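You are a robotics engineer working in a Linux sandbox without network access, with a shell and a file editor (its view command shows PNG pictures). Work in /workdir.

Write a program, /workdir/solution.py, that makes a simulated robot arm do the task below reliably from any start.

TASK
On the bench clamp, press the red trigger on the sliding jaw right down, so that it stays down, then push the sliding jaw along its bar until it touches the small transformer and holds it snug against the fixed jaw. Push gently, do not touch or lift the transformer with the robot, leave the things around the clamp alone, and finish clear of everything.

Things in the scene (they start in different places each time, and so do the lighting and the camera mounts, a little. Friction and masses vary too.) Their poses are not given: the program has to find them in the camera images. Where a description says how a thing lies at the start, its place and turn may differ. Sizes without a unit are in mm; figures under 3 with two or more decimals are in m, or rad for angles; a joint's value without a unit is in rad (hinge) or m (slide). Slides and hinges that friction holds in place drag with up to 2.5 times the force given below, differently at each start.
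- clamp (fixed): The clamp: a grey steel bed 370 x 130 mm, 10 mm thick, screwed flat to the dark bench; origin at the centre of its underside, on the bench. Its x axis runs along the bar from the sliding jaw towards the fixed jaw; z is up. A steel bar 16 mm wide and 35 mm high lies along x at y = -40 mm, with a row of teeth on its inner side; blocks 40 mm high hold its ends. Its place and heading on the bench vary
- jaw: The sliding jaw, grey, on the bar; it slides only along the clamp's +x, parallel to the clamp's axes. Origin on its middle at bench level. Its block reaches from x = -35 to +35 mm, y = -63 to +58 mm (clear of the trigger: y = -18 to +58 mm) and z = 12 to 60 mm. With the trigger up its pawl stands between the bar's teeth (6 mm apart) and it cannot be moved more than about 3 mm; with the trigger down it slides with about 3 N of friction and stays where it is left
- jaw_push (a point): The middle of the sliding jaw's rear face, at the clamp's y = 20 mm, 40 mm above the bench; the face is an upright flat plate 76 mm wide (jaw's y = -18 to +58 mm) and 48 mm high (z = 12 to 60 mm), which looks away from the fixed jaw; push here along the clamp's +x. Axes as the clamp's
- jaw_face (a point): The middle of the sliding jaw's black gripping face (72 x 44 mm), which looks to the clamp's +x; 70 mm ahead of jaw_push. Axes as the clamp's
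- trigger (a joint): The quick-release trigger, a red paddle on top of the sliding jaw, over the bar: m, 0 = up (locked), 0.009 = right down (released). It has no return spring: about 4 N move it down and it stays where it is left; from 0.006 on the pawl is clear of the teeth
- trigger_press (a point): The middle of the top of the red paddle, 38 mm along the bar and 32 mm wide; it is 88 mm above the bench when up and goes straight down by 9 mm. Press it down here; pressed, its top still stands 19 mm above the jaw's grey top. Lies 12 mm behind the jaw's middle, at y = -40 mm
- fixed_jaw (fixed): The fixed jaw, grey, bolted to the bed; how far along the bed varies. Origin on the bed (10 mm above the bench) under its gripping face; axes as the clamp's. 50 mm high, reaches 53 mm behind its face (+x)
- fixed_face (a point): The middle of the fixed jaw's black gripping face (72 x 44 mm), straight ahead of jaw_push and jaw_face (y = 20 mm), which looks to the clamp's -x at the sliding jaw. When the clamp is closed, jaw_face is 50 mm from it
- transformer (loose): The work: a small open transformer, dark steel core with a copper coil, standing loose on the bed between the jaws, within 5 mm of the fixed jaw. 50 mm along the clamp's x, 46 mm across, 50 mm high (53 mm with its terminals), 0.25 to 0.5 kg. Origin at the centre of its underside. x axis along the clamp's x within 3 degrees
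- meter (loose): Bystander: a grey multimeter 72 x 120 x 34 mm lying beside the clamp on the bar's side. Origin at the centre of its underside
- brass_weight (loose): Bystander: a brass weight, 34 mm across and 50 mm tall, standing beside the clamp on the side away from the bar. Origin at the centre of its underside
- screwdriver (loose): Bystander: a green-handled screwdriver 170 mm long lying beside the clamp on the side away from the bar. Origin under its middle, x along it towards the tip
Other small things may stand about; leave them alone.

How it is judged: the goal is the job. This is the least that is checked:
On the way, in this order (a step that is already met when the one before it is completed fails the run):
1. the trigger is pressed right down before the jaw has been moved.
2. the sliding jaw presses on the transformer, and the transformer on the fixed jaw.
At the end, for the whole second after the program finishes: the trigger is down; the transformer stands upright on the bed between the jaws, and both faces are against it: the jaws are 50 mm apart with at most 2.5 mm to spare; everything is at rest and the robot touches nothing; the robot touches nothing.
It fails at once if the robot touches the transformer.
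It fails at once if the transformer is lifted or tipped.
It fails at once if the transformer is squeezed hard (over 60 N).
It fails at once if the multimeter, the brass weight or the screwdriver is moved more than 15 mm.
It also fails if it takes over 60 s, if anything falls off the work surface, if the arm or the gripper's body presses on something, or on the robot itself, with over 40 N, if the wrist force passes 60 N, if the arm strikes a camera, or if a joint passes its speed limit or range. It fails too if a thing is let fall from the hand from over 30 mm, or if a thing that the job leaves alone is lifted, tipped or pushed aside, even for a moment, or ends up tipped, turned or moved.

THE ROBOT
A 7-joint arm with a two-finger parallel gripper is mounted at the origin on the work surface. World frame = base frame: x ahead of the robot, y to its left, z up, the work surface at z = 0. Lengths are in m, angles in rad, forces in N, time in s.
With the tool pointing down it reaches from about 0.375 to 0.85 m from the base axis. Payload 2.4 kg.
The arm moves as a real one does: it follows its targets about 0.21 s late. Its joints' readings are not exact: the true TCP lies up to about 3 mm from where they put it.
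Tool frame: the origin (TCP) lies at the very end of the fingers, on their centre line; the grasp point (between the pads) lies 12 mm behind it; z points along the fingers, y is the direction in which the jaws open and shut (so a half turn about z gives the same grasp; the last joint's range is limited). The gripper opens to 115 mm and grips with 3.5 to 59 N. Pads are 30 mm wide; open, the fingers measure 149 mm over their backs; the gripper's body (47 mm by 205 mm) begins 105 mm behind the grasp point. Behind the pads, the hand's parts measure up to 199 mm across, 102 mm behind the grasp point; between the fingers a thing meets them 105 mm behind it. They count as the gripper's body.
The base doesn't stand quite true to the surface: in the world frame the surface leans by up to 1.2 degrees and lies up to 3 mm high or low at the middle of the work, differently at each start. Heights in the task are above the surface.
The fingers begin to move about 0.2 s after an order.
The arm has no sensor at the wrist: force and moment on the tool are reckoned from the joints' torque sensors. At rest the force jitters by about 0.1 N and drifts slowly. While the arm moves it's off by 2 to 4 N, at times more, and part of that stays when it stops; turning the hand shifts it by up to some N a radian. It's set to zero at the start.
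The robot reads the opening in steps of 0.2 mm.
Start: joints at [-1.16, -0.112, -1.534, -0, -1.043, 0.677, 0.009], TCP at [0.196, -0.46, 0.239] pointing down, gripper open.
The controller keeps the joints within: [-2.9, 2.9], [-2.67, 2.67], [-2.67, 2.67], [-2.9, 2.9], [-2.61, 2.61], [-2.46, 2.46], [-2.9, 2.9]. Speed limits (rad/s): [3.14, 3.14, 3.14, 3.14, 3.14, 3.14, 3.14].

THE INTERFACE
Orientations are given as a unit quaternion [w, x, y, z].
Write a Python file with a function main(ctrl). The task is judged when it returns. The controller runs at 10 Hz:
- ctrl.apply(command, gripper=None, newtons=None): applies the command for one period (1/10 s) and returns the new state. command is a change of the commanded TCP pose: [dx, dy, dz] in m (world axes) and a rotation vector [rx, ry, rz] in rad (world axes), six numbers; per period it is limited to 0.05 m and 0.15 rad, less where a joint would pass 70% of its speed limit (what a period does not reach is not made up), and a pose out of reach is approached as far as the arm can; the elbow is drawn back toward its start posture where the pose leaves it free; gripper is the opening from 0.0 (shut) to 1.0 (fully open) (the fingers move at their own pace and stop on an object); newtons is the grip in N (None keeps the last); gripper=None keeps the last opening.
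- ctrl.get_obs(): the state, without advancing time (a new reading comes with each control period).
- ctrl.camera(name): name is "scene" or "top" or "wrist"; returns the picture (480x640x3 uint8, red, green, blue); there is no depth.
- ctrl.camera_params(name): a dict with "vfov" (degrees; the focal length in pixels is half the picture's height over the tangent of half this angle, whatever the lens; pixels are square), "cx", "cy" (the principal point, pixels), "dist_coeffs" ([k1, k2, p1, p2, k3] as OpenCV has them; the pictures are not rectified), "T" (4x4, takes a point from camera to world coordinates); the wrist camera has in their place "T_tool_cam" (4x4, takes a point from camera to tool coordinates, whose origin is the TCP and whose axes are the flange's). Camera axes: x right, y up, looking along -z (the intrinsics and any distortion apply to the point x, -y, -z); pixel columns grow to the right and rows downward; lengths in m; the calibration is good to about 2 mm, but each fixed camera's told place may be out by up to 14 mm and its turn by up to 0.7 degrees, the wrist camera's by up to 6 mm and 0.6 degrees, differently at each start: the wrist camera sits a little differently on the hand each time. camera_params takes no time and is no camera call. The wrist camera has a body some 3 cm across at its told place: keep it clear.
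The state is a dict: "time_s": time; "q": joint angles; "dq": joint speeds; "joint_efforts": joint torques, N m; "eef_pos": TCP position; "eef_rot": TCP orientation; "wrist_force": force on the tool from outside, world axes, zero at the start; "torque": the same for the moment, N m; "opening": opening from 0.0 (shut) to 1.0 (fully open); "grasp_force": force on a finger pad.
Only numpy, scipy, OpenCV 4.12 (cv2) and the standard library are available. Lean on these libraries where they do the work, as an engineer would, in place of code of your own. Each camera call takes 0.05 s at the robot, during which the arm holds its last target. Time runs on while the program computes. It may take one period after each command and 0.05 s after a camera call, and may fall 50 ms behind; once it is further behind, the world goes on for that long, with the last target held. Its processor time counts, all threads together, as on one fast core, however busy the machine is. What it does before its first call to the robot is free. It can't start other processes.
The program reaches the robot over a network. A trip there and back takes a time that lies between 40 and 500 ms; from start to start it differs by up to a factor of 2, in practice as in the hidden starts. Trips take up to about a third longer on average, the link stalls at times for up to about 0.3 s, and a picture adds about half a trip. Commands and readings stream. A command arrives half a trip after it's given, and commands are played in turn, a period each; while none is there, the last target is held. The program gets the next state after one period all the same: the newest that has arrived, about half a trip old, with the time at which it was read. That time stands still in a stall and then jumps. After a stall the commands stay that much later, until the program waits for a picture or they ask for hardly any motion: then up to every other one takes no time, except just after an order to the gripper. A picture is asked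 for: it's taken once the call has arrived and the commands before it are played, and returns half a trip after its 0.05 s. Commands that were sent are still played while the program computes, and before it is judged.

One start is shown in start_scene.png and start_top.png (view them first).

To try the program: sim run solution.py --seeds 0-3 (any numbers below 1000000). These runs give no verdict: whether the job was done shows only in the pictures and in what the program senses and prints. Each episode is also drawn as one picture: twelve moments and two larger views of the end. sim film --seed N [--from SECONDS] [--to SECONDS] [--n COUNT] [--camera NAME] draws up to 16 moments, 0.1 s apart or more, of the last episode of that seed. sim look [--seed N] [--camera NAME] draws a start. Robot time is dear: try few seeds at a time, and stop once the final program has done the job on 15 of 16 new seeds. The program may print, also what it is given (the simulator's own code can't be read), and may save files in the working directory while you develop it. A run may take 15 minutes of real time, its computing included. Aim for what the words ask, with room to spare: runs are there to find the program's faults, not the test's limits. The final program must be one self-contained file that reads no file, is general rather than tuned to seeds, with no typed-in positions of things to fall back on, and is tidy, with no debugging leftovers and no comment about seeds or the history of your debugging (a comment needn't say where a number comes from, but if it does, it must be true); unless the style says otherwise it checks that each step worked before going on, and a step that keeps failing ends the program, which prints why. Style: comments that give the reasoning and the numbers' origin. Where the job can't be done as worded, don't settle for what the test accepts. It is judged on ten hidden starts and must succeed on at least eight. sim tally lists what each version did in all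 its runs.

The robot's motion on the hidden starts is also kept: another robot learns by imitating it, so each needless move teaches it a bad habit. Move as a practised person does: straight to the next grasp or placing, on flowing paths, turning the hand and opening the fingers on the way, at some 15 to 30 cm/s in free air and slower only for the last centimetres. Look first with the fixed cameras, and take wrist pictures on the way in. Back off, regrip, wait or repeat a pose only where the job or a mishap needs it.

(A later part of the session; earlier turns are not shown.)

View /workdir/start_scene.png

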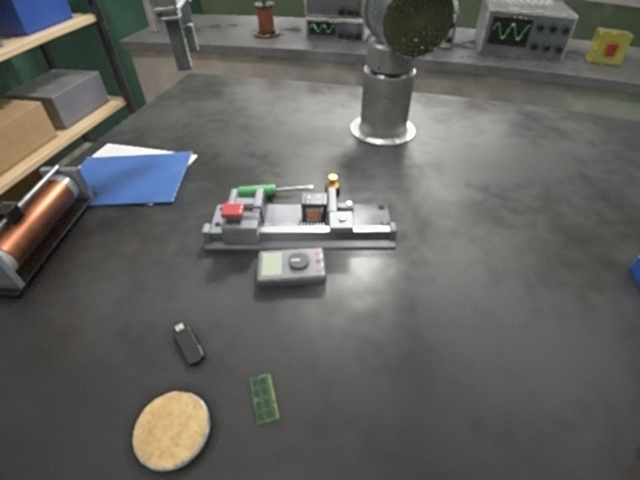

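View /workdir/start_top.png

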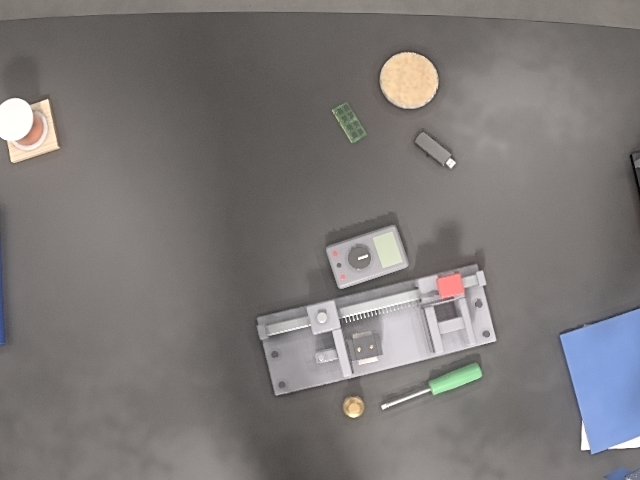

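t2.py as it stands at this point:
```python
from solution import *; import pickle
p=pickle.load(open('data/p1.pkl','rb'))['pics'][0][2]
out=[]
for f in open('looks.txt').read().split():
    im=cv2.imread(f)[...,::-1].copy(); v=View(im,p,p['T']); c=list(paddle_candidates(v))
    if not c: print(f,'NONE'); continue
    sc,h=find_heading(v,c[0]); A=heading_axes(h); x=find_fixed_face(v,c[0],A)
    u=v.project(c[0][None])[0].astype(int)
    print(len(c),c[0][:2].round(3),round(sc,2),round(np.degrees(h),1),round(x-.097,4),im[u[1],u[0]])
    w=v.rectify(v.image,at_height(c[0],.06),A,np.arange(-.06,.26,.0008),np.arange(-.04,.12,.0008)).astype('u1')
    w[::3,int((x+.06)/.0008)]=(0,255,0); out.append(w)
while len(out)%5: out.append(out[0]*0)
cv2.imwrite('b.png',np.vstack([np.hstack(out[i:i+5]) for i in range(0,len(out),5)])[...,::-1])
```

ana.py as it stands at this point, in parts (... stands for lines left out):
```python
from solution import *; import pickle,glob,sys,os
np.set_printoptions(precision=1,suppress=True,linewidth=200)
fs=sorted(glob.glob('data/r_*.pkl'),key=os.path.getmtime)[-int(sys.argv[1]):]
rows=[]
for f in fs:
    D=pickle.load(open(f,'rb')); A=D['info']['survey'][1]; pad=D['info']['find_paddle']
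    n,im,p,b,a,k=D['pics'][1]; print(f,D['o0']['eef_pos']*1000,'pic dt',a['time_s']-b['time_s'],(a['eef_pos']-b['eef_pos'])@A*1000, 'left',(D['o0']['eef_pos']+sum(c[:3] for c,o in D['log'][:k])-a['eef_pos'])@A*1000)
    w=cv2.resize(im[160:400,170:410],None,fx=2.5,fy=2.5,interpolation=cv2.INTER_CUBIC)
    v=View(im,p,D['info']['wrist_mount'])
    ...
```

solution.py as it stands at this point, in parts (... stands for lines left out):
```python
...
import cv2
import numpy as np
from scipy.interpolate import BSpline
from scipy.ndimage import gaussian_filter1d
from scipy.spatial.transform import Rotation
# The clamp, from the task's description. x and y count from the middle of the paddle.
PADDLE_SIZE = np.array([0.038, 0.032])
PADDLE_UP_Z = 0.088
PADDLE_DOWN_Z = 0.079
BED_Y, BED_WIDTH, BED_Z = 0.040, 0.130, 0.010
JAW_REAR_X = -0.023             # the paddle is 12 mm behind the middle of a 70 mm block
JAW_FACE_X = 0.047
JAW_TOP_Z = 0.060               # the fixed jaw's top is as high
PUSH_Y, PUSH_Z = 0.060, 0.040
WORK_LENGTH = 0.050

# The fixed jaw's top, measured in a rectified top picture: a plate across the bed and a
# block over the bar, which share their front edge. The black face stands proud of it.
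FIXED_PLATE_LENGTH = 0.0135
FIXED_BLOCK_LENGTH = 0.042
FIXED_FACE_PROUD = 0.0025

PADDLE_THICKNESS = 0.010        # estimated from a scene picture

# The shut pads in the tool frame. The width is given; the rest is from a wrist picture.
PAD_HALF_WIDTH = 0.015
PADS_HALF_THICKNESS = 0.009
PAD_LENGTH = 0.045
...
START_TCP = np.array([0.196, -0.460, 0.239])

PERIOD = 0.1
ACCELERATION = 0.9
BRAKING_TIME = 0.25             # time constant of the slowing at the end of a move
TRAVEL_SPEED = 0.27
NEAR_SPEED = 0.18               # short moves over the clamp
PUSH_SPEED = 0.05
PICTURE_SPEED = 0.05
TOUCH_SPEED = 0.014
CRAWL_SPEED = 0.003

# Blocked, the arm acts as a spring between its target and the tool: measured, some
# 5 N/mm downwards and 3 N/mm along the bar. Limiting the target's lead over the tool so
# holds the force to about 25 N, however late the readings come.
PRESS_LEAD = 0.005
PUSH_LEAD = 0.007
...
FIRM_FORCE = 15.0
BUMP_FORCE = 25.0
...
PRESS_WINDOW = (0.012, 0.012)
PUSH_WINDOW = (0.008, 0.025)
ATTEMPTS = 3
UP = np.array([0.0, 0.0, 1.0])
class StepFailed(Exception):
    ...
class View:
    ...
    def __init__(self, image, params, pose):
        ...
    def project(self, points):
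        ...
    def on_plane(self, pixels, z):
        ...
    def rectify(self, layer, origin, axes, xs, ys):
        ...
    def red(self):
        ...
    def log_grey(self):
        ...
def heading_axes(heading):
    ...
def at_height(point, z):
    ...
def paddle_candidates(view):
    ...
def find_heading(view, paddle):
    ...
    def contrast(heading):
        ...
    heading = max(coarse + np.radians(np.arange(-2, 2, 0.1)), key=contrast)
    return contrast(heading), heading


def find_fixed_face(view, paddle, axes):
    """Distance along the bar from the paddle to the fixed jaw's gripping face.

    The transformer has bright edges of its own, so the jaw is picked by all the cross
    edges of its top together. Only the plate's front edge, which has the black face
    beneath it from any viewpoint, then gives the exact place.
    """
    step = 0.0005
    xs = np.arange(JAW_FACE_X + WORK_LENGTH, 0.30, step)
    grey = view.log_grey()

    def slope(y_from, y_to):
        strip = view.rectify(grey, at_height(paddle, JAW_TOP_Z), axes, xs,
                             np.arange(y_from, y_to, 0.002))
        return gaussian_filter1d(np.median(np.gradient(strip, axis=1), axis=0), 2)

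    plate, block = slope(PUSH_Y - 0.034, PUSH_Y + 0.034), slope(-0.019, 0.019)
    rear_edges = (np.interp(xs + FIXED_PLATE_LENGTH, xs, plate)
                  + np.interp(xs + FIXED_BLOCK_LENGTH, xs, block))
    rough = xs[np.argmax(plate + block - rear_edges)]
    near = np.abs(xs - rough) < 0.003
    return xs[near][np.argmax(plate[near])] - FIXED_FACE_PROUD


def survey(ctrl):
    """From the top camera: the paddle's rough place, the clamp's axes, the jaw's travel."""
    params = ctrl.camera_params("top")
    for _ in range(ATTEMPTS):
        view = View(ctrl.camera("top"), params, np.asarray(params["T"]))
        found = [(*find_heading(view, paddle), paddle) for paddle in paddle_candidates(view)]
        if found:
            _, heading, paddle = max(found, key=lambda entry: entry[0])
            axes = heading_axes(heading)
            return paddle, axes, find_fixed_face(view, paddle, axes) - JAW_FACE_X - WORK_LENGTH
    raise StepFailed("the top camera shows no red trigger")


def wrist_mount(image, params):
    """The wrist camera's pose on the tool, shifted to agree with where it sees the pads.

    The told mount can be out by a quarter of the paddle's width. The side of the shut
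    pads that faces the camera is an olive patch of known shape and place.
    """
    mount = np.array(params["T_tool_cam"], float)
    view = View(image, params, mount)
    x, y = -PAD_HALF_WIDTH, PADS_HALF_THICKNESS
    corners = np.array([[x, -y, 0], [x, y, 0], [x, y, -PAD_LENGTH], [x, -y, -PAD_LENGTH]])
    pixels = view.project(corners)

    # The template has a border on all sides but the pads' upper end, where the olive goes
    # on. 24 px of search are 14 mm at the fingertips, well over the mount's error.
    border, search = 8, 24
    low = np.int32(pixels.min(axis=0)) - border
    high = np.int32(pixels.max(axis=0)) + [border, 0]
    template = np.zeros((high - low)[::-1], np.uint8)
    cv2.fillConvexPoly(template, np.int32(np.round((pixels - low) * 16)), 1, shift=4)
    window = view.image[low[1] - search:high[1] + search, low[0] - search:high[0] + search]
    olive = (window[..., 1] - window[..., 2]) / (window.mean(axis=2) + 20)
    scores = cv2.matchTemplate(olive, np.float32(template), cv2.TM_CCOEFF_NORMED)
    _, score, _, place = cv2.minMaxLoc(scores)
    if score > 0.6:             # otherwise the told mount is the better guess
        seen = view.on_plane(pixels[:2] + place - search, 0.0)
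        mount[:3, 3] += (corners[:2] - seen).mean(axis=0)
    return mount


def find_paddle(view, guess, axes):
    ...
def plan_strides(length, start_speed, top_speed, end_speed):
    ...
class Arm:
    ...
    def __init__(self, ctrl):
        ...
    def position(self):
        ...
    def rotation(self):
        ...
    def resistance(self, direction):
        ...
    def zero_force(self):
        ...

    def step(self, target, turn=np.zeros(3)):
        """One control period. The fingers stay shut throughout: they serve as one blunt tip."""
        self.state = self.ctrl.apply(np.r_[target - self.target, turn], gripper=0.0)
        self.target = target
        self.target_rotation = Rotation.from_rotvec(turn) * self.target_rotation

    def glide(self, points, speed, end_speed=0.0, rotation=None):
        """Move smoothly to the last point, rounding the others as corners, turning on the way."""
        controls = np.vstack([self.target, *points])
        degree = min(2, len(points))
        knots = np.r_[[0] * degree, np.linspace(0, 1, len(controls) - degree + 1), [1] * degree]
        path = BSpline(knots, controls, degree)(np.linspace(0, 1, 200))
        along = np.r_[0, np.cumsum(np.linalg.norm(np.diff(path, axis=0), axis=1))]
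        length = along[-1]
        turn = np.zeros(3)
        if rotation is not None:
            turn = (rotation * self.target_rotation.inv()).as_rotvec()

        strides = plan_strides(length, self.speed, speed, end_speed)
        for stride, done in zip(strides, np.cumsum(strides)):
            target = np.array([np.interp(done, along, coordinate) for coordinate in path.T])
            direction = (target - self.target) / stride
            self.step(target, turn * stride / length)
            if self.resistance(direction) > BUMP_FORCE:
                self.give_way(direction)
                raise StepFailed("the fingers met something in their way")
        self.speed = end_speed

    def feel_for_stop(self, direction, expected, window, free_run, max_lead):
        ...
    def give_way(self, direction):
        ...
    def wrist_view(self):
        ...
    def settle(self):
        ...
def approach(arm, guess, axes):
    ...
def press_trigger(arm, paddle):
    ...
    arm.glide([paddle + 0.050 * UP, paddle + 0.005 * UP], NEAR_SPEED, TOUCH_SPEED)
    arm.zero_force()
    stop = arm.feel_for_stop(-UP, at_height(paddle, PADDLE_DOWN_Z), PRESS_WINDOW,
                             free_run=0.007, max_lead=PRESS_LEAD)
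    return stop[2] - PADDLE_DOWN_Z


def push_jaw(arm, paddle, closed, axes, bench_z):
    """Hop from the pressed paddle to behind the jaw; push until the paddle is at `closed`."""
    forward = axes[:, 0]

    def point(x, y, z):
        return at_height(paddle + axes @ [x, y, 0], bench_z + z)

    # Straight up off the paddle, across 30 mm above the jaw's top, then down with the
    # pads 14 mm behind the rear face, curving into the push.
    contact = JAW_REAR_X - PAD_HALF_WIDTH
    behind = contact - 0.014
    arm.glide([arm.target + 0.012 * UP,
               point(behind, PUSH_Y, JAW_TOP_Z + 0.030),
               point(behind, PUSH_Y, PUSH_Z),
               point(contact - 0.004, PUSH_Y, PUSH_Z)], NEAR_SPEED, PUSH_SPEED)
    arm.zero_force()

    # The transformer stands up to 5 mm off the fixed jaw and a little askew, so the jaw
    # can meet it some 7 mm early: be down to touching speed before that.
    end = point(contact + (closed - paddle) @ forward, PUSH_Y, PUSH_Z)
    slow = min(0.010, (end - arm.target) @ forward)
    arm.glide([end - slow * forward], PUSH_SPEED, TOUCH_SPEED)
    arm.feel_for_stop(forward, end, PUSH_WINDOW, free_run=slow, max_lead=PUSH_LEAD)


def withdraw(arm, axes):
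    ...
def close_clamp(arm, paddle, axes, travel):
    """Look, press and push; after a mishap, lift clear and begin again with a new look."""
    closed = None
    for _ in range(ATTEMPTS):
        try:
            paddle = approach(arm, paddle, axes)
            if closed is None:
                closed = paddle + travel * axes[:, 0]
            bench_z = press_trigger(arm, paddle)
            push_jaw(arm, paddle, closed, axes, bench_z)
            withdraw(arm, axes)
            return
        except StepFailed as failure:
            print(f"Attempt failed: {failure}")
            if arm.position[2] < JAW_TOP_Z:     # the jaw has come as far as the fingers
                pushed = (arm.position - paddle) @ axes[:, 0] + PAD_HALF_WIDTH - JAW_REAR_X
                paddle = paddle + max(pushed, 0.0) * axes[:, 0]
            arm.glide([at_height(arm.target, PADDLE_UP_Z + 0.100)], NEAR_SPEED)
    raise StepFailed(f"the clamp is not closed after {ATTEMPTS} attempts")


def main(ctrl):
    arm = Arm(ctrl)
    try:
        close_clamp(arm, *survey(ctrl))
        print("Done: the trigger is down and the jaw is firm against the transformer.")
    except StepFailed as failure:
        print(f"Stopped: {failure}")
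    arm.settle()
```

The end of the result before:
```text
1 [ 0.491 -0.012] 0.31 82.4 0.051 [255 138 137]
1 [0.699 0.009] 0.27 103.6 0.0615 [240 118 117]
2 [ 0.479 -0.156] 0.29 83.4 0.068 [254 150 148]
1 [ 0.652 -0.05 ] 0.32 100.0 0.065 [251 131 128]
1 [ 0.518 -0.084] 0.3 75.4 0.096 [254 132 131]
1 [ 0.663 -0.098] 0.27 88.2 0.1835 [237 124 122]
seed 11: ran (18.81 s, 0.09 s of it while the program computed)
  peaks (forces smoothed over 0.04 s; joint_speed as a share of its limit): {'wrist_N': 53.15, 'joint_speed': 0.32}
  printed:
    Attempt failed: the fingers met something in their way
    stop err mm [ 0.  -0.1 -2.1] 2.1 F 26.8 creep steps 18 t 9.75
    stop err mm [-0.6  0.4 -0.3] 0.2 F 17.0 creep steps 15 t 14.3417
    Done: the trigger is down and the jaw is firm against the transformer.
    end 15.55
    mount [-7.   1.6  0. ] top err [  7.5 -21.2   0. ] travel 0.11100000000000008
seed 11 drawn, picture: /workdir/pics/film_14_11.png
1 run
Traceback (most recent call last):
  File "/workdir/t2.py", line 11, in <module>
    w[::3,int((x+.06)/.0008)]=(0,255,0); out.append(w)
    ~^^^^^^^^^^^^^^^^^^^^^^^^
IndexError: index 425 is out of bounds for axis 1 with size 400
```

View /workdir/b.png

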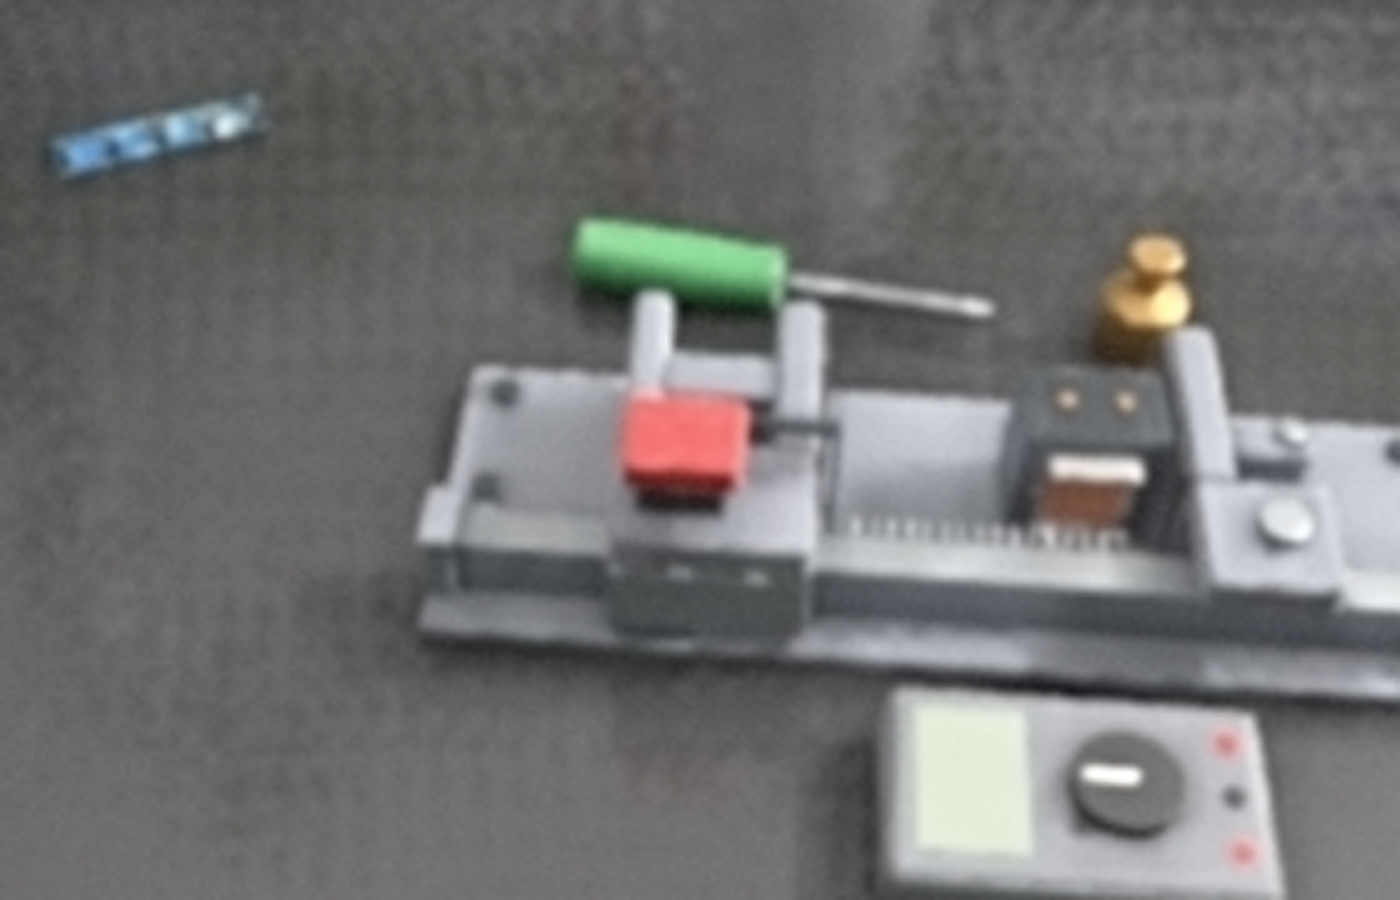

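```bash
cd /workdir; sed -i 's/np.arange(-.06,.26,.0008)/np.arange(-.06,.32,.00095)/; s/np.arange(-.04,.12,.0008)/np.arange(-.04,.12,.00095)/; s#/.0008)\]#/.00095)]#' t2.py; python3 t2.py
```

View /workdir/b.png

```text
1 [ 0.491 -0.012] 0.31 82.4 0.051 [255 138 137]
1 [0.699 0.009] 0.27 103.6 0.0615 [240 118 117]
2 [ 0.479 -0.156] 0.29 83.4 0.068 [254 150 148]
1 [ 0.652 -0.05 ] 0.32 100.0 0.065 [251 131 128]
1 [ 0.518 -0.084] 0.3 75.4 0.096 [254 132 131]
1 [ 0.663 -0.098] 0.27 88.2 0.1835 [237 124 122]
1 [ 0.689 -0.094] 0.33 99.7 0.084 [244 124 124]
1 [ 0.65  -0.161] 0.36 97.2 0.0595 [206 111 110]
1 [ 0.624 -0.014] 0.28 82.3 0.076 [242 122 122]
1 [ 0.665 -0.037] 0.29 88.0 0.1835 [226 116 115]
1 [ 0.628 -0.053] 0.36 88.9 0.105 [225 109 107]
1 [ 0.523 -0.191] 0.37 95.3 0.0495 [255 143 140]
1 [ 0.551 -0.084] 0.38 71.5 0.097 [254 132 130]
1 [ 0.65  -0.131] 0.33 99.5 0.065 [255 140 139]
2 [ 0.634 -0.243] 0.21 94.8 0.0815 [227 133 131]
1 [ 0.535 -0.075] 0.27 100.9 0.089 [254 129 127]
1 [0.583 0.05 ] 0.18 106.0 0.087 [255 134 133]
2 [ 0.484 -0.08 ] 0.4 84.0 0.0705 [250 130 128]
1 [ 0.628 -0.034] 0.37 80.7 0.058 [254 134 131]
1 [ 0.651 -0.099] 0.25 76.7 0.049 [254 131 131]
1 [ 0.591 -0.124] 0.33 95.9 0.078 [227 117 115]
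1 [ 0.547 -0.225] 0.32 99.7 0.092 [255 130 128]
1 [0.71  0.001] 0.26 85.1 0.0775 [213 109 108]
2 [ 0.545 -0.057] 0.36 99.7 0.07 [255 135 133]
1 [ 0.543 -0.103] 0.35 97.5 0.0895 [213 108 106]
1 [ 0.679 -0.132] 0.27 79.0 0.1085 [217 116 115]
1 [0.613 0.043] 0.36 106.1 0.078 [223 109 107]
1 [ 0.567 -0.068] 0.26 90.0 0.079 [245 119 118]
1 [ 0.637 -0.17 ] 0.33 85.6 0.0995 [255 140 138]
1 [0.495 0.001] 0.48 103.6 0.0755 [255 126 125]
```

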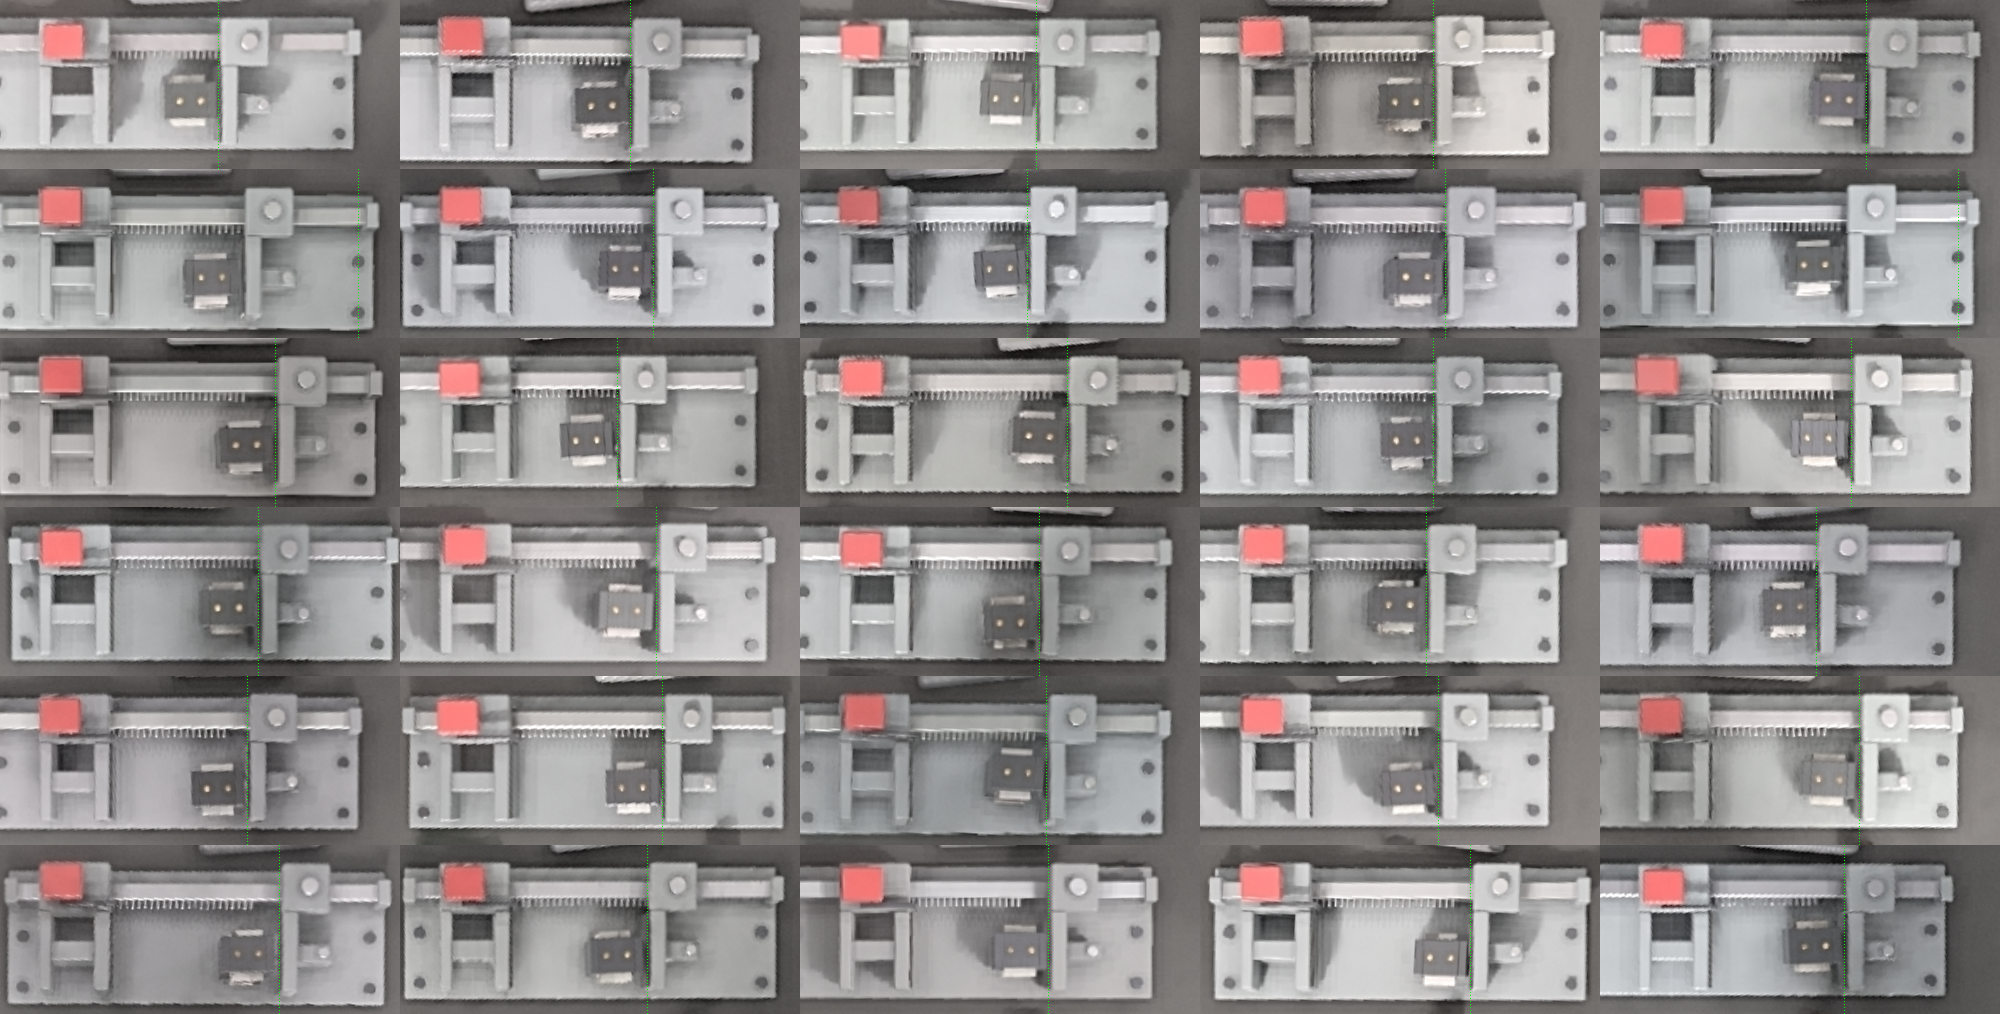

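```bash
cd /workdir; python3 - <<'E'
s=open('solution.py').read()
def rep(a,b):
    global s
    assert s.count(a)==1,a
    s=s.replace(a,b)
rep('''    rear_edges = (np.interp(xs + FIXED_PLATE_LENGTH, xs, plate)
                  + np.interp(xs + FIXED_BLOCK_LENGTH, xs, block))
    rough = xs[np.argmax(plate + block - rear_edges)]
''','''    edges = [plate, block,
             -np.interp(xs + FIXED_PLATE_LENGTH, xs, plate, right=0),
             -np.interp(xs + FIXED_BLOCK_LENGTH, xs, block, right=0)]
    # A product, so that no single edge can win; the floor forgives one that is washed out.
    score = np.prod(np.maximum(edges, 0) + 0.005, axis=0)
    rough = xs[np.argmax(score)]
''')
rep('''    The transformer has bright edges of its own, so the jaw is picked by all the cross
    edges of its top together. Only the plate's front edge, which has the black face
    beneath it from any viewpoint, then gives the exact place.''','''    The transformer and the bed's end have strong edges of their own, so the jaw is picked
    by all four cross edges of its top together. Only the plate's front edge, which has
    the black face beside it, then gives the exact place.''')
# a tighter guard while pushing
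rep("def glide(self, points, speed, end_speed=0.0, rotation=None):","def glide(self, points, speed, end_speed=0.0, rotation=None, max_force=BUMP_FORCE):")
rep("if self.resistance(direction) > BUMP_FORCE:","if self.resistance(direction) > max_force:")
rep("PUSH_SPEED, TOUCH_SPEED)","PUSH_SPEED, TOUCH_SPEED, max_force=FIRM_FORCE)")
rep("PUSH_SPEED = 0.05\n","PUSH_SPEED = 0.04               # leaves time to give way if the jaw is stuck after all\n")
open('solution.py','w').write(s)
E
cat > t3.py <<'E'
import pickle,glob
src=open('solution.py').read().replace("    rough = xs[np.argmax(score)]\n","    rough = xs[np.argmax(score)]; k=np.argmax(score); far=abs(xs-rough)>.005; print('ratio %.1f'%(score.max()/score[far].max()),'other at %d'%((xs[far][np.argmax(score[far])]-rough)*1000),np.array(edges)[:,k].round(3),end=' ')\n")
exec(src)
p=pickle.load(open('data/p1.pkl','rb'))['pics'][0][2]
V=[View(cv2.imread(f)[...,::-1].copy(),p,p['T']) for f in open('looks.txt').read().split()+['start_top.png']]
for f in glob.glob('data/r_*.pkl'):
    q=pickle.load(open(f,'rb'))['pics'][0]; V.append(View(q[1],q[2],q[2]['T']))
for v in V:
    c=sorted([(*find_heading(v,k),k) for k in paddle_candidates(v)],key=lambda e:-e[0])
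    x=find_fixed_face(v,c[0][2],heading_axes(c[0][1])); print(round(x-.097,4),[(round(float(k[0]),2),k[2][:2].round(2).tolist()) for k in c])
E
python3 t3.py
```

```text
ratio 596.2 other at 89 [0.091 0.032 0.07  0.032] 0.051 [(0.31, [0.49, -0.01])]
ratio 233.0 other at 98 [0.083 0.031 0.058 0.017] 0.0615 [(0.27, [0.7, 0.01])]
ratio 1142.8 other at 97 [0.088 0.059 0.065 0.035] 0.068 [(0.29, [0.48, -0.16]), (0.04, [0.74, 0.48])]
ratio 190.1 other at 92 [0.094 0.053 0.03  0.016] 0.065 [(0.32, [0.65, -0.05])]
ratio 304.5 other at 85 [0.119 0.037 0.054 0.012] 0.096 [(0.3, [0.52, -0.08])]
ratio 297.7 other at 107 [0.083 0.054 0.044 0.018] 0.073 [(0.27, [0.66, -0.1])]
ratio 611.4 other at 96 [0.096 0.064 0.034 0.042] 0.084 [(0.33, [0.69, -0.09])]
ratio 1761.5 other at 114 [0.113 0.061 0.092 0.05 ] 0.0595 [(0.36, [0.65, -0.16])]
ratio 267.6 other at 109 [0.112 0.046 0.035 0.014] 0.076 [(0.28, [0.62, -0.01])]
ratio 127.5 other at -49 [0.073 0.048 0.031 0.016] 0.0755 [(0.29, [0.66, -0.04])]
ratio 331.4 other at 77 [0.084 0.04  0.054 0.02 ] 0.105 [(0.36, [0.63, -0.05])]
ratio 1197.5 other at 133 [0.096 0.059 0.072 0.041] 0.0495 [(0.37, [0.52, -0.19])]
ratio 630.6 other at 102 [0.089 0.03  0.054 0.021] 0.097 [(0.38, [0.55, -0.08])]
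ratio 992.5 other at 75 [0.083 0.039 0.103 0.04 ] 0.065 [(0.33, [0.65, -0.13])]
ratio 144.6 other at 95 [0.043 0.037 0.053 0.018] 0.0815 [(0.21, [0.63, -0.24]), (0.06, [0.79, 0.47])]
ratio 757.6 other at -18 [0.098 0.027 0.066 0.016] 0.089 [(0.27, [0.54, -0.07])]
ratio 212.6 other at 87 [0.076 0.055 0.034 0.01 ] 0.087 [(0.18, [0.58, 0.05])]
ratio 160.5 other at 79 [0.084 0.035 0.046 0.012] 0.0705 [(0.4, [0.48, -0.08]), (0.04, [0.75, 0.46])]
ratio 299.4 other at 109 [0.103 0.043 0.039 0.024] 0.058 [(0.37, [0.63, -0.03])]
ratio 177.1 other at 112 [0.088 0.017 0.074 0.017] 0.049 [(0.25, [0.65, -0.1])]
ratio 172.9 other at 63 [0.091 0.033 0.07  0.022] 0.078 [(0.33, [0.59, -0.12])]
ratio 2751.7 other at 52 [0.082 0.042 0.078 0.036] 0.092 [(0.32, [0.55, -0.23])]
ratio 326.8 other at 93 [0.086 0.047 0.037 0.028] 0.0775 [(0.26, [0.71, 0.0])]
ratio 437.2 other at 63 [0.09  0.063 0.032 0.025] 0.07 [(0.36, [0.55, -0.06]), (0.06, [0.76, 0.47])]
ratio 200.6 other at 53 [0.089 0.058 0.029 0.013] 0.0895 [(0.35, [0.54, -0.1])]
ratio 555.5 other at -18 [0.065 0.031 0.04  0.02 ] 0.1085 [(0.27, [0.68, -0.13])]
ratio 424.5 other at 105 [0.105 0.029 0.055 0.033] 0.078 [(0.36, [0.61, 0.04])]
ratio 106.2 other at 57 [0.076 0.052 0.033 0.017] 0.079 [(0.26, [0.57, -0.07])]
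ratio 3577.3 other at 50 [0.085 0.044 0.093 0.041] 0.0995 [(0.33, [0.64, -0.17])]
ratio 251.0 other at 78 [0.09  0.029 0.052 0.024] 0.0755 [(0.48, [0.5, 0.0])]
ratio 1087.3 other at -47 [0.067 0.052 0.067 0.017] 0.0805 [(0.22, [0.49, -0.22])]
ratio 355.0 other at 92 [0.097 0.021 0.066 0.035] 0.058 [(0.32, [0.54, -0.0])]
ratio 715.7 other at 108 [0.088 0.047 0.069 0.027] 0.0625 [(0.32, [0.55, -0.11])]
ratio 348.3 other at 99 [0.078 0.039 0.055 0.025] 0.056 [(0.35, [0.59, -0.07])]
ratio 760.0 other at 105 [0.084 0.037 0.042 0.027] 0.0935 [(0.35, [0.58, -0.09])]
ratio 115.0 other at 63 [0.107 0.042 0.039 0.015] 0.0825 [(0.38, [0.57, -0.08])]
ratio 642.6 other at 92 [0.117 0.031 0.053 0.046] 0.0655 [(0.38, [0.59, 0.01])]
ratio 154.0 other at 104 [0.088 0.064 0.025 0.013] 0.0515 [(0.35, [0.53, -0.04])]
ratio 288.0 other at 73 [0.101 0.041 0.033 0.024] 0.111 [(0.39, [0.47, -0.06])]
ratio 600.2 other at 85 [0.101 0.061 0.056 0.023] 0.056 [(0.36, [0.61, -0.11])]
ratio 642.6 other at 92 [0.117 0.031 0.053 0.046] 0.0655 [(0.38, [0.59, 0.01])]
ratio 355.0 other at 92 [0.097 0.021 0.066 0.035] 0.058 [(0.32, [0.54, -0.0])]
ratio 326.0 other at -5 [0.092 0.068 0.031 0.025] 0.0965 [(0.33, [0.61, 0.01])]
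```

```bash
cd /workdir; python3 - <<'E'
s=open('solution.py').read()
def rep(a,b):
    global s
    assert s.count(a)==1,a
    s=s.replace(a,b)
rep('''        if found:
            _, heading, paddle = max(found, key=lambda entry: entry[0])
''','''        contrast, heading, paddle = max(found, key=lambda entry: entry[0], default=(0, None, None))
        if contrast > 0.1:      # the bed gives about 0.2 to 0.5, stray red patches about 0.05
''')
rep("the top camera shows no red trigger","the top camera shows no clamp with a red trigger")
rep('''    """Hop from the pressed paddle to behind the jaw; push until the paddle is at `closed`."""''','''    """Hop from the pressed paddle to behind the jaw, and push it home.

    `closed` is where the paddle should be then. Returns how far beyond it the jaw stopped.
    """''')
rep('''    arm.feel_for_stop(forward, end, PUSH_WINDOW, free_run=slow, max_lead=PUSH_LEAD)
''','''    stop = arm.feel_for_stop(forward, end, PUSH_WINDOW, free_run=slow, max_lead=PUSH_LEAD)
    return (stop - end) @ forward
''')
rep('''            push_jaw(arm, paddle, closed, axes, bench_z)
            withdraw(arm, axes)
            return
''','''            beyond = push_jaw(arm, paddle, closed, axes, bench_z)
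            withdraw(arm, axes)
            print("Done: the trigger is down and the jaw is firm against the transformer, "
                  f"{beyond * 1000:+.1f} mm from the predicted place.")
            return
''')
rep('''        print("Done: the trigger is down and the jaw is firm against the transformer.")
''','')
rep('''FIXED_FACE_PROUD = 0.0025

PADDLE_THICKNESS = 0.010        # estimated from a scene picture
''','''FIXED_FACE_PROUD = 0.0025
''')
rep('''WORK_LENGTH = 0.050

''','''WORK_LENGTH = 0.050

PADDLE_THICKNESS = 0.010        # estimated from a scene picture

''')
rep("JAW_TOP_Z = 0.060               # the fixed jaw's top is as high","JAW_TOP_Z = 0.060               # of both jaws")
open('solution.py','w').write(s)
E
python3 - <<'E'
import pickle,glob
exec(open('/workdir/solution.py').read().replace("    if score > 0.6:","    print(round(score,2),end=' ')\n    if score > 0.6:"))
for f in glob.glob('/workdir/data/r_*.pkl'):
    q=pickle.load(open(f,'rb'))['pics'][1]; wrist_mount(q[1],q[2])
E
echo; (cat solution.py; cat <<'E'

_pt=press_trigger; _n=[0]
def press_trigger(arm,paddle):
    _n[0]+=1
    if _n[0]>1: return _pt(arm,paddle)
    arm.glide([paddle+.05*UP,paddle+.010*UP],NEAR_SPEED); return 0.0
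E
) > fault.py; sim run fault.py --seeds 11; cat solution.py
```

```text
0.94 0.93 0.73 0.92 0.93 0.92 0.92 0.92 0.91 0.92 0.93 0.93 
seed 11: ran (17.27 s)
  peaks (forces smoothed over 0.04 s; joint_speed as a share of its limit): {'wrist_N': 36.22, 'joint_speed': 0.32}
  printed:
    Attempt failed: the fingers met something in their way
    Done: the trigger is down and the jaw is firm against the transformer, +0.2 mm from the predicted place.
seed 11 drawn, picture: /workdir/pics/film_15_11.png
1 run
"""Release the bench clamp's trigger, then slide its jaw snug against the transformer.

The top camera gives the clamp's heading and the distance the jaw has to go. Both are
relative measures, which that camera's mounting error hardly affects. One wrist picture
on the way in then places the trigger relative to the fingertips. The shut fingers press
the trigger, hop down behind the jaw and push it home. Both strokes end by feel, on a
firm stop that must lie where the pictures predict it.

Units are m, s, N and rad. `axes` holds the clamp's x, y and z as columns.
"""
import cv2
import numpy as np
from scipy.interpolate import BSpline
from scipy.ndimage import gaussian_filter1d
from scipy.spatial.transform import Rotation

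# The clamp, from the task's description. x and y count from the middle of the paddle.
PADDLE_SIZE = np.array([0.038, 0.032])
PADDLE_UP_Z = 0.088
PADDLE_DOWN_Z = 0.079
BED_Y, BED_WIDTH, BED_Z = 0.040, 0.130, 0.010
JAW_REAR_X = -0.023             # the paddle is 12 mm behind the middle of a 70 mm block
JAW_FACE_X = 0.047
JAW_TOP_Z = 0.060               # of both jaws
PUSH_Y, PUSH_Z = 0.060, 0.040
WORK_LENGTH = 0.050

PADDLE_THICKNESS = 0.010        # estimated from a scene picture

# The fixed jaw's top, measured in a rectified top picture: a plate across the bed and a
# block over the bar, which share their front edge. The black face stands proud of it.
FIXED_PLATE_LENGTH = 0.0135
FIXED_BLOCK_LENGTH = 0.042
FIXED_FACE_PROUD = 0.0025

# The shut pads in the tool frame. The width is given; the rest is from a wrist picture.
PAD_HALF_WIDTH = 0.015
PADS_HALF_THICKNESS = 0.009
PAD_LENGTH = 0.045

# The robot's given start. Commands add up from here, not from the first reading, which
# can lie several mm off it.
START_TCP = np.array([0.196, -0.460, 0.239])

PERIOD = 0.1
ACCELERATION = 0.9
BRAKING_TIME = 0.25             # time constant of the slowing at the end of a move
TRAVEL_SPEED = 0.27
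NEAR_SPEED = 0.18               # short moves over the clamp
PUSH_SPEED = 0.04               # leaves time to give way if the jaw is stuck after all
PICTURE_SPEED = 0.05
TOUCH_SPEED = 0.014
CRAWL_SPEED = 0.003

# Blocked, the arm acts as a spring between its target and the tool: measured, some
# 5 N/mm downwards and 3 N/mm along the bar. Limiting the target's lead over the tool so
# holds the force to about 25 N, however late the readings come.
PRESS_LEAD = 0.005
PUSH_LEAD = 0.007
# The trigger drags with at most 10 N, the jaw with 7.5 N plus a few N for the
# transformer. A tool that stands still under more than this is on a real stop.
FIRM_FORCE = 15.0
BUMP_FORCE = 25.0

# How (early, late) a stop may come. For the trigger: the surface's height (3 mm), its lean
# (about 3 mm), the arm's own error (3 mm) and a margin; the jaw's top is 19 mm lower.
# For the jaw the pictures are good to some 3 mm: early means it has jammed, whereas
# pushing on does no harm while there is no resistance.
PRESS_WINDOW = (0.012, 0.012)
PUSH_WINDOW = (0.008, 0.025)
ATTEMPTS = 3
UP = np.array([0.0, 0.0, 1.0])


class StepFailed(Exception):
    """A step did not have the result it should have had."""


# ---------------------------------------------------------------------------- seeing

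class View:
    """A picture and the pose (camera to world, 4x4) from which it was taken."""

    def __init__(self, image, params, pose):
        self.image = image.astype(np.float32)
        focal = image.shape[0] / 2 / np.tan(np.radians(params["vfov"]) / 2)
        self.matrix = np.array([[focal, 0, params["cx"]], [0, focal, params["cy"]], [0, 0, 1]])
        self.distortion = np.asarray(params["dist_coeffs"], float)
        self.rotation = pose[:3, :3] * [1, -1, -1]      # to OpenCV's camera axes
        self.position = pose[:3, 3]

    def project(self, points):
        local = (points - self.position) @ self.rotation
        pixels, _ = cv2.projectPoints(local, np.zeros(3), np.zeros(3), self.matrix, self.distortion)
        return pixels.reshape(-1, 2)

    def on_plane(self, pixels, z):
        """The points at height z that are seen in these pixels."""
        pixels = np.asarray(pixels, float).reshape(-1, 1, 2)
        flat = cv2.undistortPoints(pixels, self.matrix, self.distortion).reshape(-1, 2)
        rays = np.c_[flat, np.ones(len(flat))] @ self.rotation.T
        return self.position + rays * (z - self.position[2]) / rays[:, 2:]

    def rectify(self, layer, origin, axes, xs, ys):
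        """Resample an image layer on the level, even grid origin + (xs, ys); rows follow y."""
        corner = origin + axes @ [xs[0], ys[0], 0] - self.position
        grid = np.c_[axes[:, 0] * (xs[1] - xs[0]), axes[:, 1] * (ys[1] - ys[0]), corner]
        maps = cv2.initUndistortRectifyMap(
            self.matrix, self.distortion, np.linalg.inv(self.rotation.T @ grid), np.eye(3),
            (len(xs), len(ys)), cv2.CV_32FC1)
        return cv2.remap(layer, *maps, cv2.INTER_LINEAR, borderMode=cv2.BORDER_REPLICATE)

    def red(self):
        """1 where the picture is pure red; copper and brass have more green than blue."""
        r, g, b = cv2.split(self.image)
        excess = r - np.maximum(g, b)
        return np.float32((excess > 0.25 * r) & (excess > 30) & (np.abs(g - b) < 0.4 * excess))

    def log_grey(self):
        """Log brightness, in which an edge is equally strong in light and in shade."""
        return np.log(self.image.mean(axis=2) + 5)


def heading_axes(heading):
    return Rotation.from_euler("z", heading).as_matrix()


def at_height(point, z):
    return np.array([point[0], point[1], z])


def paddle_candidates(view):
    """Middles of the red patches that have the paddle's size, to within 8 mm."""
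    contours, _ = cv2.findContours(np.uint8(view.red()), cv2.RETR_EXTERNAL, cv2.CHAIN_APPROX_NONE)
    for contour in contours:
        outline = view.on_plane(contour, PADDLE_UP_Z)[:, :2]
        middle, size, _ = cv2.minAreaRect(np.float32(outline))
        if np.allclose(sorted(size, reverse=True), PADDLE_SIZE, atol=0.008):
            yield at_height(middle, PADDLE_UP_Z)


def find_heading(view, paddle):
    """Return (edge contrast, heading) for the bright bed under this paddle.

    The paddle sits off the bed's centre line and near its rear end, so only one heading
    in the full turn puts both long edges where they belong.
    """
    grey = view.log_grey()
    xs = np.arange(-0.03, 0.24, 0.004)
    ys = BED_Y + np.arange(-0.075, 0.075, 0.001)
    width = round(BED_WIDTH / 0.001)

    def contrast(heading):
        strip = view.rectify(grey, at_height(paddle, BED_Z), heading_axes(heading), xs, ys)
        slope = gaussian_filter1d(strip.mean(axis=1), 1.5, order=1)
        return np.max(slope[:-width] - slope[width:])

    coarse = max(np.radians(np.arange(0, 360, 2)), key=contrast)
    heading = max(coarse + np.radians(np.arange(-2, 2, 0.1)), key=contrast)
    return contrast(heading), heading


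def find_fixed_face(view, paddle, axes):
    """Distance along the bar from the paddle to the fixed jaw's gripping face.

    The transformer and the bed's end have strong edges of their own, so the jaw is picked
    by all four cross edges of its top together. Only the plate's front edge, which has
    the black face beside it, then gives the exact place.
    """
    step = 0.0005
    xs = np.arange(JAW_FACE_X + WORK_LENGTH, 0.30, step)
    grey = view.log_grey()

    def slope(y_from, y_to):
        strip = view.rectify(grey, at_height(paddle, JAW_TOP_Z), axes, xs,
                             np.arange(y_from, y_to, 0.002))
        return gaussian_filter1d(np.median(np.gradient(strip, axis=1), axis=0), 2)

    plate, block = slope(PUSH_Y - 0.034, PUSH_Y + 0.034), slope(-0.019, 0.019)
    edges = [plate, block,
             -np.interp(xs + FIXED_PLATE_LENGTH, xs, plate, right=0),
             -np.interp(xs + FIXED_BLOCK_LENGTH, xs, block, right=0)]
    # A product, so that no single edge can win; the floor forgives one that is washed out.
    score = np.prod(np.maximum(edges, 0) + 0.005, axis=0)
    rough = xs[np.argmax(score)]
    near = np.abs(xs - rough) < 0.003
    return xs[near][np.argmax(plate[near])] - FIXED_FACE_PROUD


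def survey(ctrl):
    """From the top camera: the paddle's rough place, the clamp's axes, the jaw's travel."""
    params = ctrl.camera_params("top")
    for _ in range(ATTEMPTS):
        view = View(ctrl.camera("top"), params, np.asarray(params["T"]))
        found = [(*find_heading(view, paddle), paddle) for paddle in paddle_candidates(view)]
        contrast, heading, paddle = max(found, key=lambda entry: entry[0], default=(0, None, None))
        if contrast > 0.1:      # the bed gives about 0.2 to 0.5, stray red patches about 0.05
            axes = heading_axes(heading)
            return paddle, axes, find_fixed_face(view, paddle, axes) - JAW_FACE_X - WORK_LENGTH
    raise StepFailed("the top camera shows no clamp with a red trigger")


def wrist_mount(image, params):
    """The wrist camera's pose on the tool, shifted to agree with where it sees the pads.

    The told mount can be out by a quarter of the paddle's width. The side of the shut
    pads that faces the camera is an olive patch of known shape and place.
    """
    mount = np.array(params["T_tool_cam"], float)
    view = View(image, params, mount)
    x, y = -PAD_HALF_WIDTH, PADS_HALF_THICKNESS
    corners = np.array([[x, -y, 0], [x, y, 0], [x, y, -PAD_LENGTH], [x, -y, -PAD_LENGTH]])
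    pixels = view.project(corners)

    # The template has a border on all sides but the pads' upper end, where the olive goes
    # on. 24 px of search are 14 mm at the fingertips, well over the mount's error.
    border, search = 8, 24
    low = np.int32(pixels.min(axis=0)) - border
    high = np.int32(pixels.max(axis=0)) + [border, 0]
    template = np.zeros((high - low)[::-1], np.uint8)
    cv2.fillConvexPoly(template, np.int32(np.round((pixels - low) * 16)), 1, shift=4)
    window = view.image[low[1] - search:high[1] + search, low[0] - search:high[0] + search]
    olive = (window[..., 1] - window[..., 2]) / (window.mean(axis=2) + 20)
    scores = cv2.matchTemplate(olive, np.float32(template), cv2.TM_CCOEFF_NORMED)
    _, score, _, place = cv2.minMaxLoc(scores)
    if score > 0.6:             # otherwise the told mount is the better guess
        seen = view.on_plane(pixels[:2] + place - search, 0.0)
        mount[:3, 3] += (corners[:2] - seen).mean(axis=0)
    return mount


def find_paddle(view, guess, axes):
    """The paddle's middle in a wrist view, or None.

    The fingers may hide its front, so only its rear edge and the sides next to it are used.
    The camera looks from behind, so the rear edge of the red is the paddle's lower one.
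    """
    step = 0.0005
    grid = np.arange(-0.07, 0.07, step)
    underside = guess - PADDLE_THICKNESS * UP
    mask = np.uint8(view.rectify(view.red(), underside, axes, grid, grid) > 0.5)
    mask = cv2.morphologyEx(mask, cv2.MORPH_OPEN, np.ones((7, 7)))  # drops glints on the fingers
    count, labels, stats, _ = cv2.connectedComponentsWithStats(mask)
    if count < 2:
        return None
    rows, columns = np.nonzero(labels == 1 + np.argmax(stats[1:, cv2.CC_STAT_AREA]))
    xs, ys = grid[columns], grid[rows]
    sides = ys[xs < xs.min() + 0.010]
    if abs(np.ptp(sides) - PADDLE_SIZE[1]) > 0.006:
        return None
    return guess + axes @ [xs.min() + PADDLE_SIZE[0] / 2, (sides.min() + sides.max()) / 2, 0]


# ---------------------------------------------------------------------------- moving

def plan_strides(length, start_speed, top_speed, end_speed):
    """Split a path's length into control periods: speed up, cruise, then brake softly."""
    strides, speed, left = [], start_speed, length
    while left > 1e-4:
        braking = max(end_speed, TOUCH_SPEED) + left / BRAKING_TIME
        speed = min(top_speed, braking, speed + ACCELERATION * PERIOD)
        strides.append(speed * PERIOD)
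        left -= strides[-1]
    # Spread the last stride's excess over all: cutting it short would jerk the next move.
    return [stride * length / (length - left) for stride in strides]


class Arm:
    """Keeps the running sum of the commands, since the readings trail it by some 0.3 s."""

    def __init__(self, ctrl):
        self.ctrl = ctrl
        self.state = ctrl.get_obs()
        self.target = START_TCP
        self.target_rotation = self.rotation
        self.speed = 0.0
        self.force_zero = np.zeros(3)

    @property
    def position(self):
        return np.array(self.state["eef_pos"], float)

    @property
    def rotation(self):
        return Rotation.from_quat(np.roll(self.state["eef_rot"], -1))

    def resistance(self, direction):
        """The force that opposes a motion in this direction."""
        return -(self.state["wrist_force"] - self.force_zero) @ direction

    def zero_force(self):
        """Call in free air: the force estimate wanders by a few N as the arm moves."""
        self.force_zero = np.array(self.state["wrist_force"], float)

    def step(self, target, turn=np.zeros(3)):
        """One control period. The fingers stay shut throughout: they serve as one blunt tip."""
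        self.state = self.ctrl.apply(np.r_[target - self.target, turn], gripper=0.0)
        self.target = target
        self.target_rotation = Rotation.from_rotvec(turn) * self.target_rotation

    def glide(self, points, speed, end_speed=0.0, rotation=None, max_force=BUMP_FORCE):
        """Move smoothly to the last point, rounding the others as corners, turning on the way."""
        controls = np.vstack([self.target, *points])
        degree = min(2, len(points))
        knots = np.r_[[0] * degree, np.linspace(0, 1, len(controls) - degree + 1), [1] * degree]
        path = BSpline(knots, controls, degree)(np.linspace(0, 1, 200))
        along = np.r_[0, np.cumsum(np.linalg.norm(np.diff(path, axis=0), axis=1))]
        length = along[-1]
        turn = np.zeros(3)
        if rotation is not None:
            turn = (rotation * self.target_rotation.inv()).as_rotvec()

        strides = plan_strides(length, self.speed, speed, end_speed)
        for stride, done in zip(strides, np.cumsum(strides)):
            target = np.array([np.interp(done, along, coordinate) for coordinate in path.T])
            direction = (target - self.target) / stride
            self.step(target, turn * stride / length)
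            if self.resistance(direction) > max_force:
                self.give_way(direction)
                raise StepFailed("the fingers met something in their way")
        self.speed = end_speed

    def feel_for_stop(self, direction, expected, window, free_run, max_lead):
        """Creep on to a firm stop and let go; return its place, which must be near `expected`.

        The lead limit only begins after free_run, a distance that cannot build up a high
        force, so that the tool flows on from the faster move before.
        """
        early, late = window
        start = self.target
        firm = False
        while not firm and (self.position - expected) @ direction < late:
            before, time_before = self.position, self.state["time_s"]
            free = (self.target - start) @ direction < free_run
            room = np.inf if free else max_lead - (self.target - before) @ direction
            stride = np.clip(room, CRAWL_SPEED * PERIOD, TOUCH_SPEED * PERIOD)
            self.step(self.target + stride * direction)

            elapsed = self.state["time_s"] - time_before        # zero while the link stalls
            still = (self.position - before) @ direction < CRAWL_SPEED * elapsed
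            force = self.resistance(direction)
            firm = force > BUMP_FORCE or (force > FIRM_FORCE and still)

        stop = self.position
        self.give_way(direction)
        if not firm:
            raise StepFailed("there was no firm stop at the expected place")
        short = (expected - stop) @ direction
        if short > early:
            raise StepFailed(f"the stop came {short * 1000:.0f} mm before the expected place")
        return stop

    def give_way(self, direction):
        """Take the load off at once, so that the next move does not rub along the surface."""
        lead = (self.target - self.position) @ direction
        self.step(self.target - (lead + 0.007) * direction)
        self.speed = 0.0

    def wrist_view(self):
        """A wrist picture, with the camera's pose from the reading that comes back with it.

        That reading is about 0.1 s younger than the picture, so the arm should be moving
        slowly and along the line of sight.
        """
        params = self.ctrl.camera_params("wrist")
        image = self.ctrl.camera("wrist")
        self.state = self.ctrl.get_obs()
        tool = np.eye(4)
        tool[:3, :3], tool[:3, 3] = self.rotation.as_matrix(), self.position
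        return View(image, params, tool @ wrist_mount(image, params))

    def settle(self):
        """Hold the target until the tool has caught up, for a second at the most."""
        for _ in range(10):
            self.step(self.target)
            if (np.linalg.norm(self.position - self.target) < 0.005
                    and np.abs(self.state["dq"]).max() < 0.02):
                return


# ---------------------------------------------------------------------------- the job

def approach(arm, guess, axes):
    """Arc over and down towards the trigger, look on the way down, and return its place.

    Tool x goes along the bar: the pads' flat sides then push the jaw, the wide hand lies
    across the clamp, and the camera looks past the fingers from behind. From 85 mm up
    and 5 mm ahead they leave the paddle's rear in view even if the top camera is out by
    25 mm; if not, a little further ahead they will.
    """
    hand = Rotation.from_matrix(axes * [1, -1, -1])
    for ahead in (0.005, 0.035):
        look = guess + axes @ [ahead, 0, 0.085]
        corner = at_height(look, arm.target[2])
        arm.glide([(arm.target + corner) / 2, corner, look], TRAVEL_SPEED, PICTURE_SPEED, hand)
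        paddle = find_paddle(arm.wrist_view(), guess, axes)
        if paddle is not None:
            return paddle
    raise StepFailed("the wrist camera does not show the trigger")


def press_trigger(arm, paddle):
    """Press the paddle to the end of its stroke, and return the bench's height there.

    The fingers come down plumb, so that they cannot drag the jaw as its pawl lets go.
    The bench's height is uncertain by about the paddle's stroke, which absorbs the error.
    """
    arm.glide([paddle + 0.050 * UP, paddle + 0.005 * UP], NEAR_SPEED, TOUCH_SPEED)
    arm.zero_force()
    stop = arm.feel_for_stop(-UP, at_height(paddle, PADDLE_DOWN_Z), PRESS_WINDOW,
                             free_run=0.007, max_lead=PRESS_LEAD)
    return stop[2] - PADDLE_DOWN_Z


def push_jaw(arm, paddle, closed, axes, bench_z):
    """Hop from the pressed paddle to behind the jaw, and push it home.

    `closed` is where the paddle should be then. Returns how far beyond it the jaw stopped.
    """
    forward = axes[:, 0]

    def point(x, y, z):
        return at_height(paddle + axes @ [x, y, 0], bench_z + z)

    # Straight up off the paddle, across 30 mm above the jaw's top, then down with the
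    # pads 14 mm behind the rear face, curving into the push.
    contact = JAW_REAR_X - PAD_HALF_WIDTH
    behind = contact - 0.014
    arm.glide([arm.target + 0.012 * UP,
               point(behind, PUSH_Y, JAW_TOP_Z + 0.030),
               point(behind, PUSH_Y, PUSH_Z),
               point(contact - 0.004, PUSH_Y, PUSH_Z)], NEAR_SPEED, PUSH_SPEED)
    arm.zero_force()

    # The transformer stands up to 5 mm off the fixed jaw and a little askew, so the jaw
    # can meet it some 7 mm early: be down to touching speed before that.
    end = point(contact + (closed - paddle) @ forward, PUSH_Y, PUSH_Z)
    slow = min(0.010, (end - arm.target) @ forward)
    arm.glide([end - slow * forward], PUSH_SPEED, TOUCH_SPEED, max_force=FIRM_FORCE)
    stop = arm.feel_for_stop(forward, end, PUSH_WINDOW, free_run=slow, max_lead=PUSH_LEAD)
    return (stop - end) @ forward


def withdraw(arm, axes):
    """Curve back from the jaw and rise well above the clamp's highest point."""
    back = arm.target - 0.012 * axes[:, 0]
    arm.glide([back, at_height(back, PADDLE_UP_Z + 0.040)], NEAR_SPEED)


def close_clamp(arm, paddle, axes, travel):
    """Look, press and push; after a mishap, lift clear and begin again with a new look."""
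    closed = None
    for _ in range(ATTEMPTS):
        try:
            paddle = approach(arm, paddle, axes)
            if closed is None:
                closed = paddle + travel * axes[:, 0]
            bench_z = press_trigger(arm, paddle)
            beyond = push_jaw(arm, paddle, closed, axes, bench_z)
            withdraw(arm, axes)
            print("Done: the trigger is down and the jaw is firm against the transformer, "
                  f"{beyond * 1000:+.1f} mm from the predicted place.")
            return
        except StepFailed as failure:
            print(f"Attempt failed: {failure}")
            if arm.position[2] < JAW_TOP_Z:     # the jaw has come as far as the fingers
                pushed = (arm.position - paddle) @ axes[:, 0] + PAD_HALF_WIDTH - JAW_REAR_X
                paddle = paddle + max(pushed, 0.0) * axes[:, 0]
            arm.glide([at_height(arm.target, PADDLE_UP_Z + 0.100)], NEAR_SPEED)
    raise StepFailed(f"the clamp is not closed after {ATTEMPTS} attempts")


def main(ctrl):
    arm = Arm(ctrl)
    try:
        close_clamp(arm, *survey(ctrl))
    except StepFailed as failure:
        print(f"Stopped: {failure}")
    arm.settle()
```

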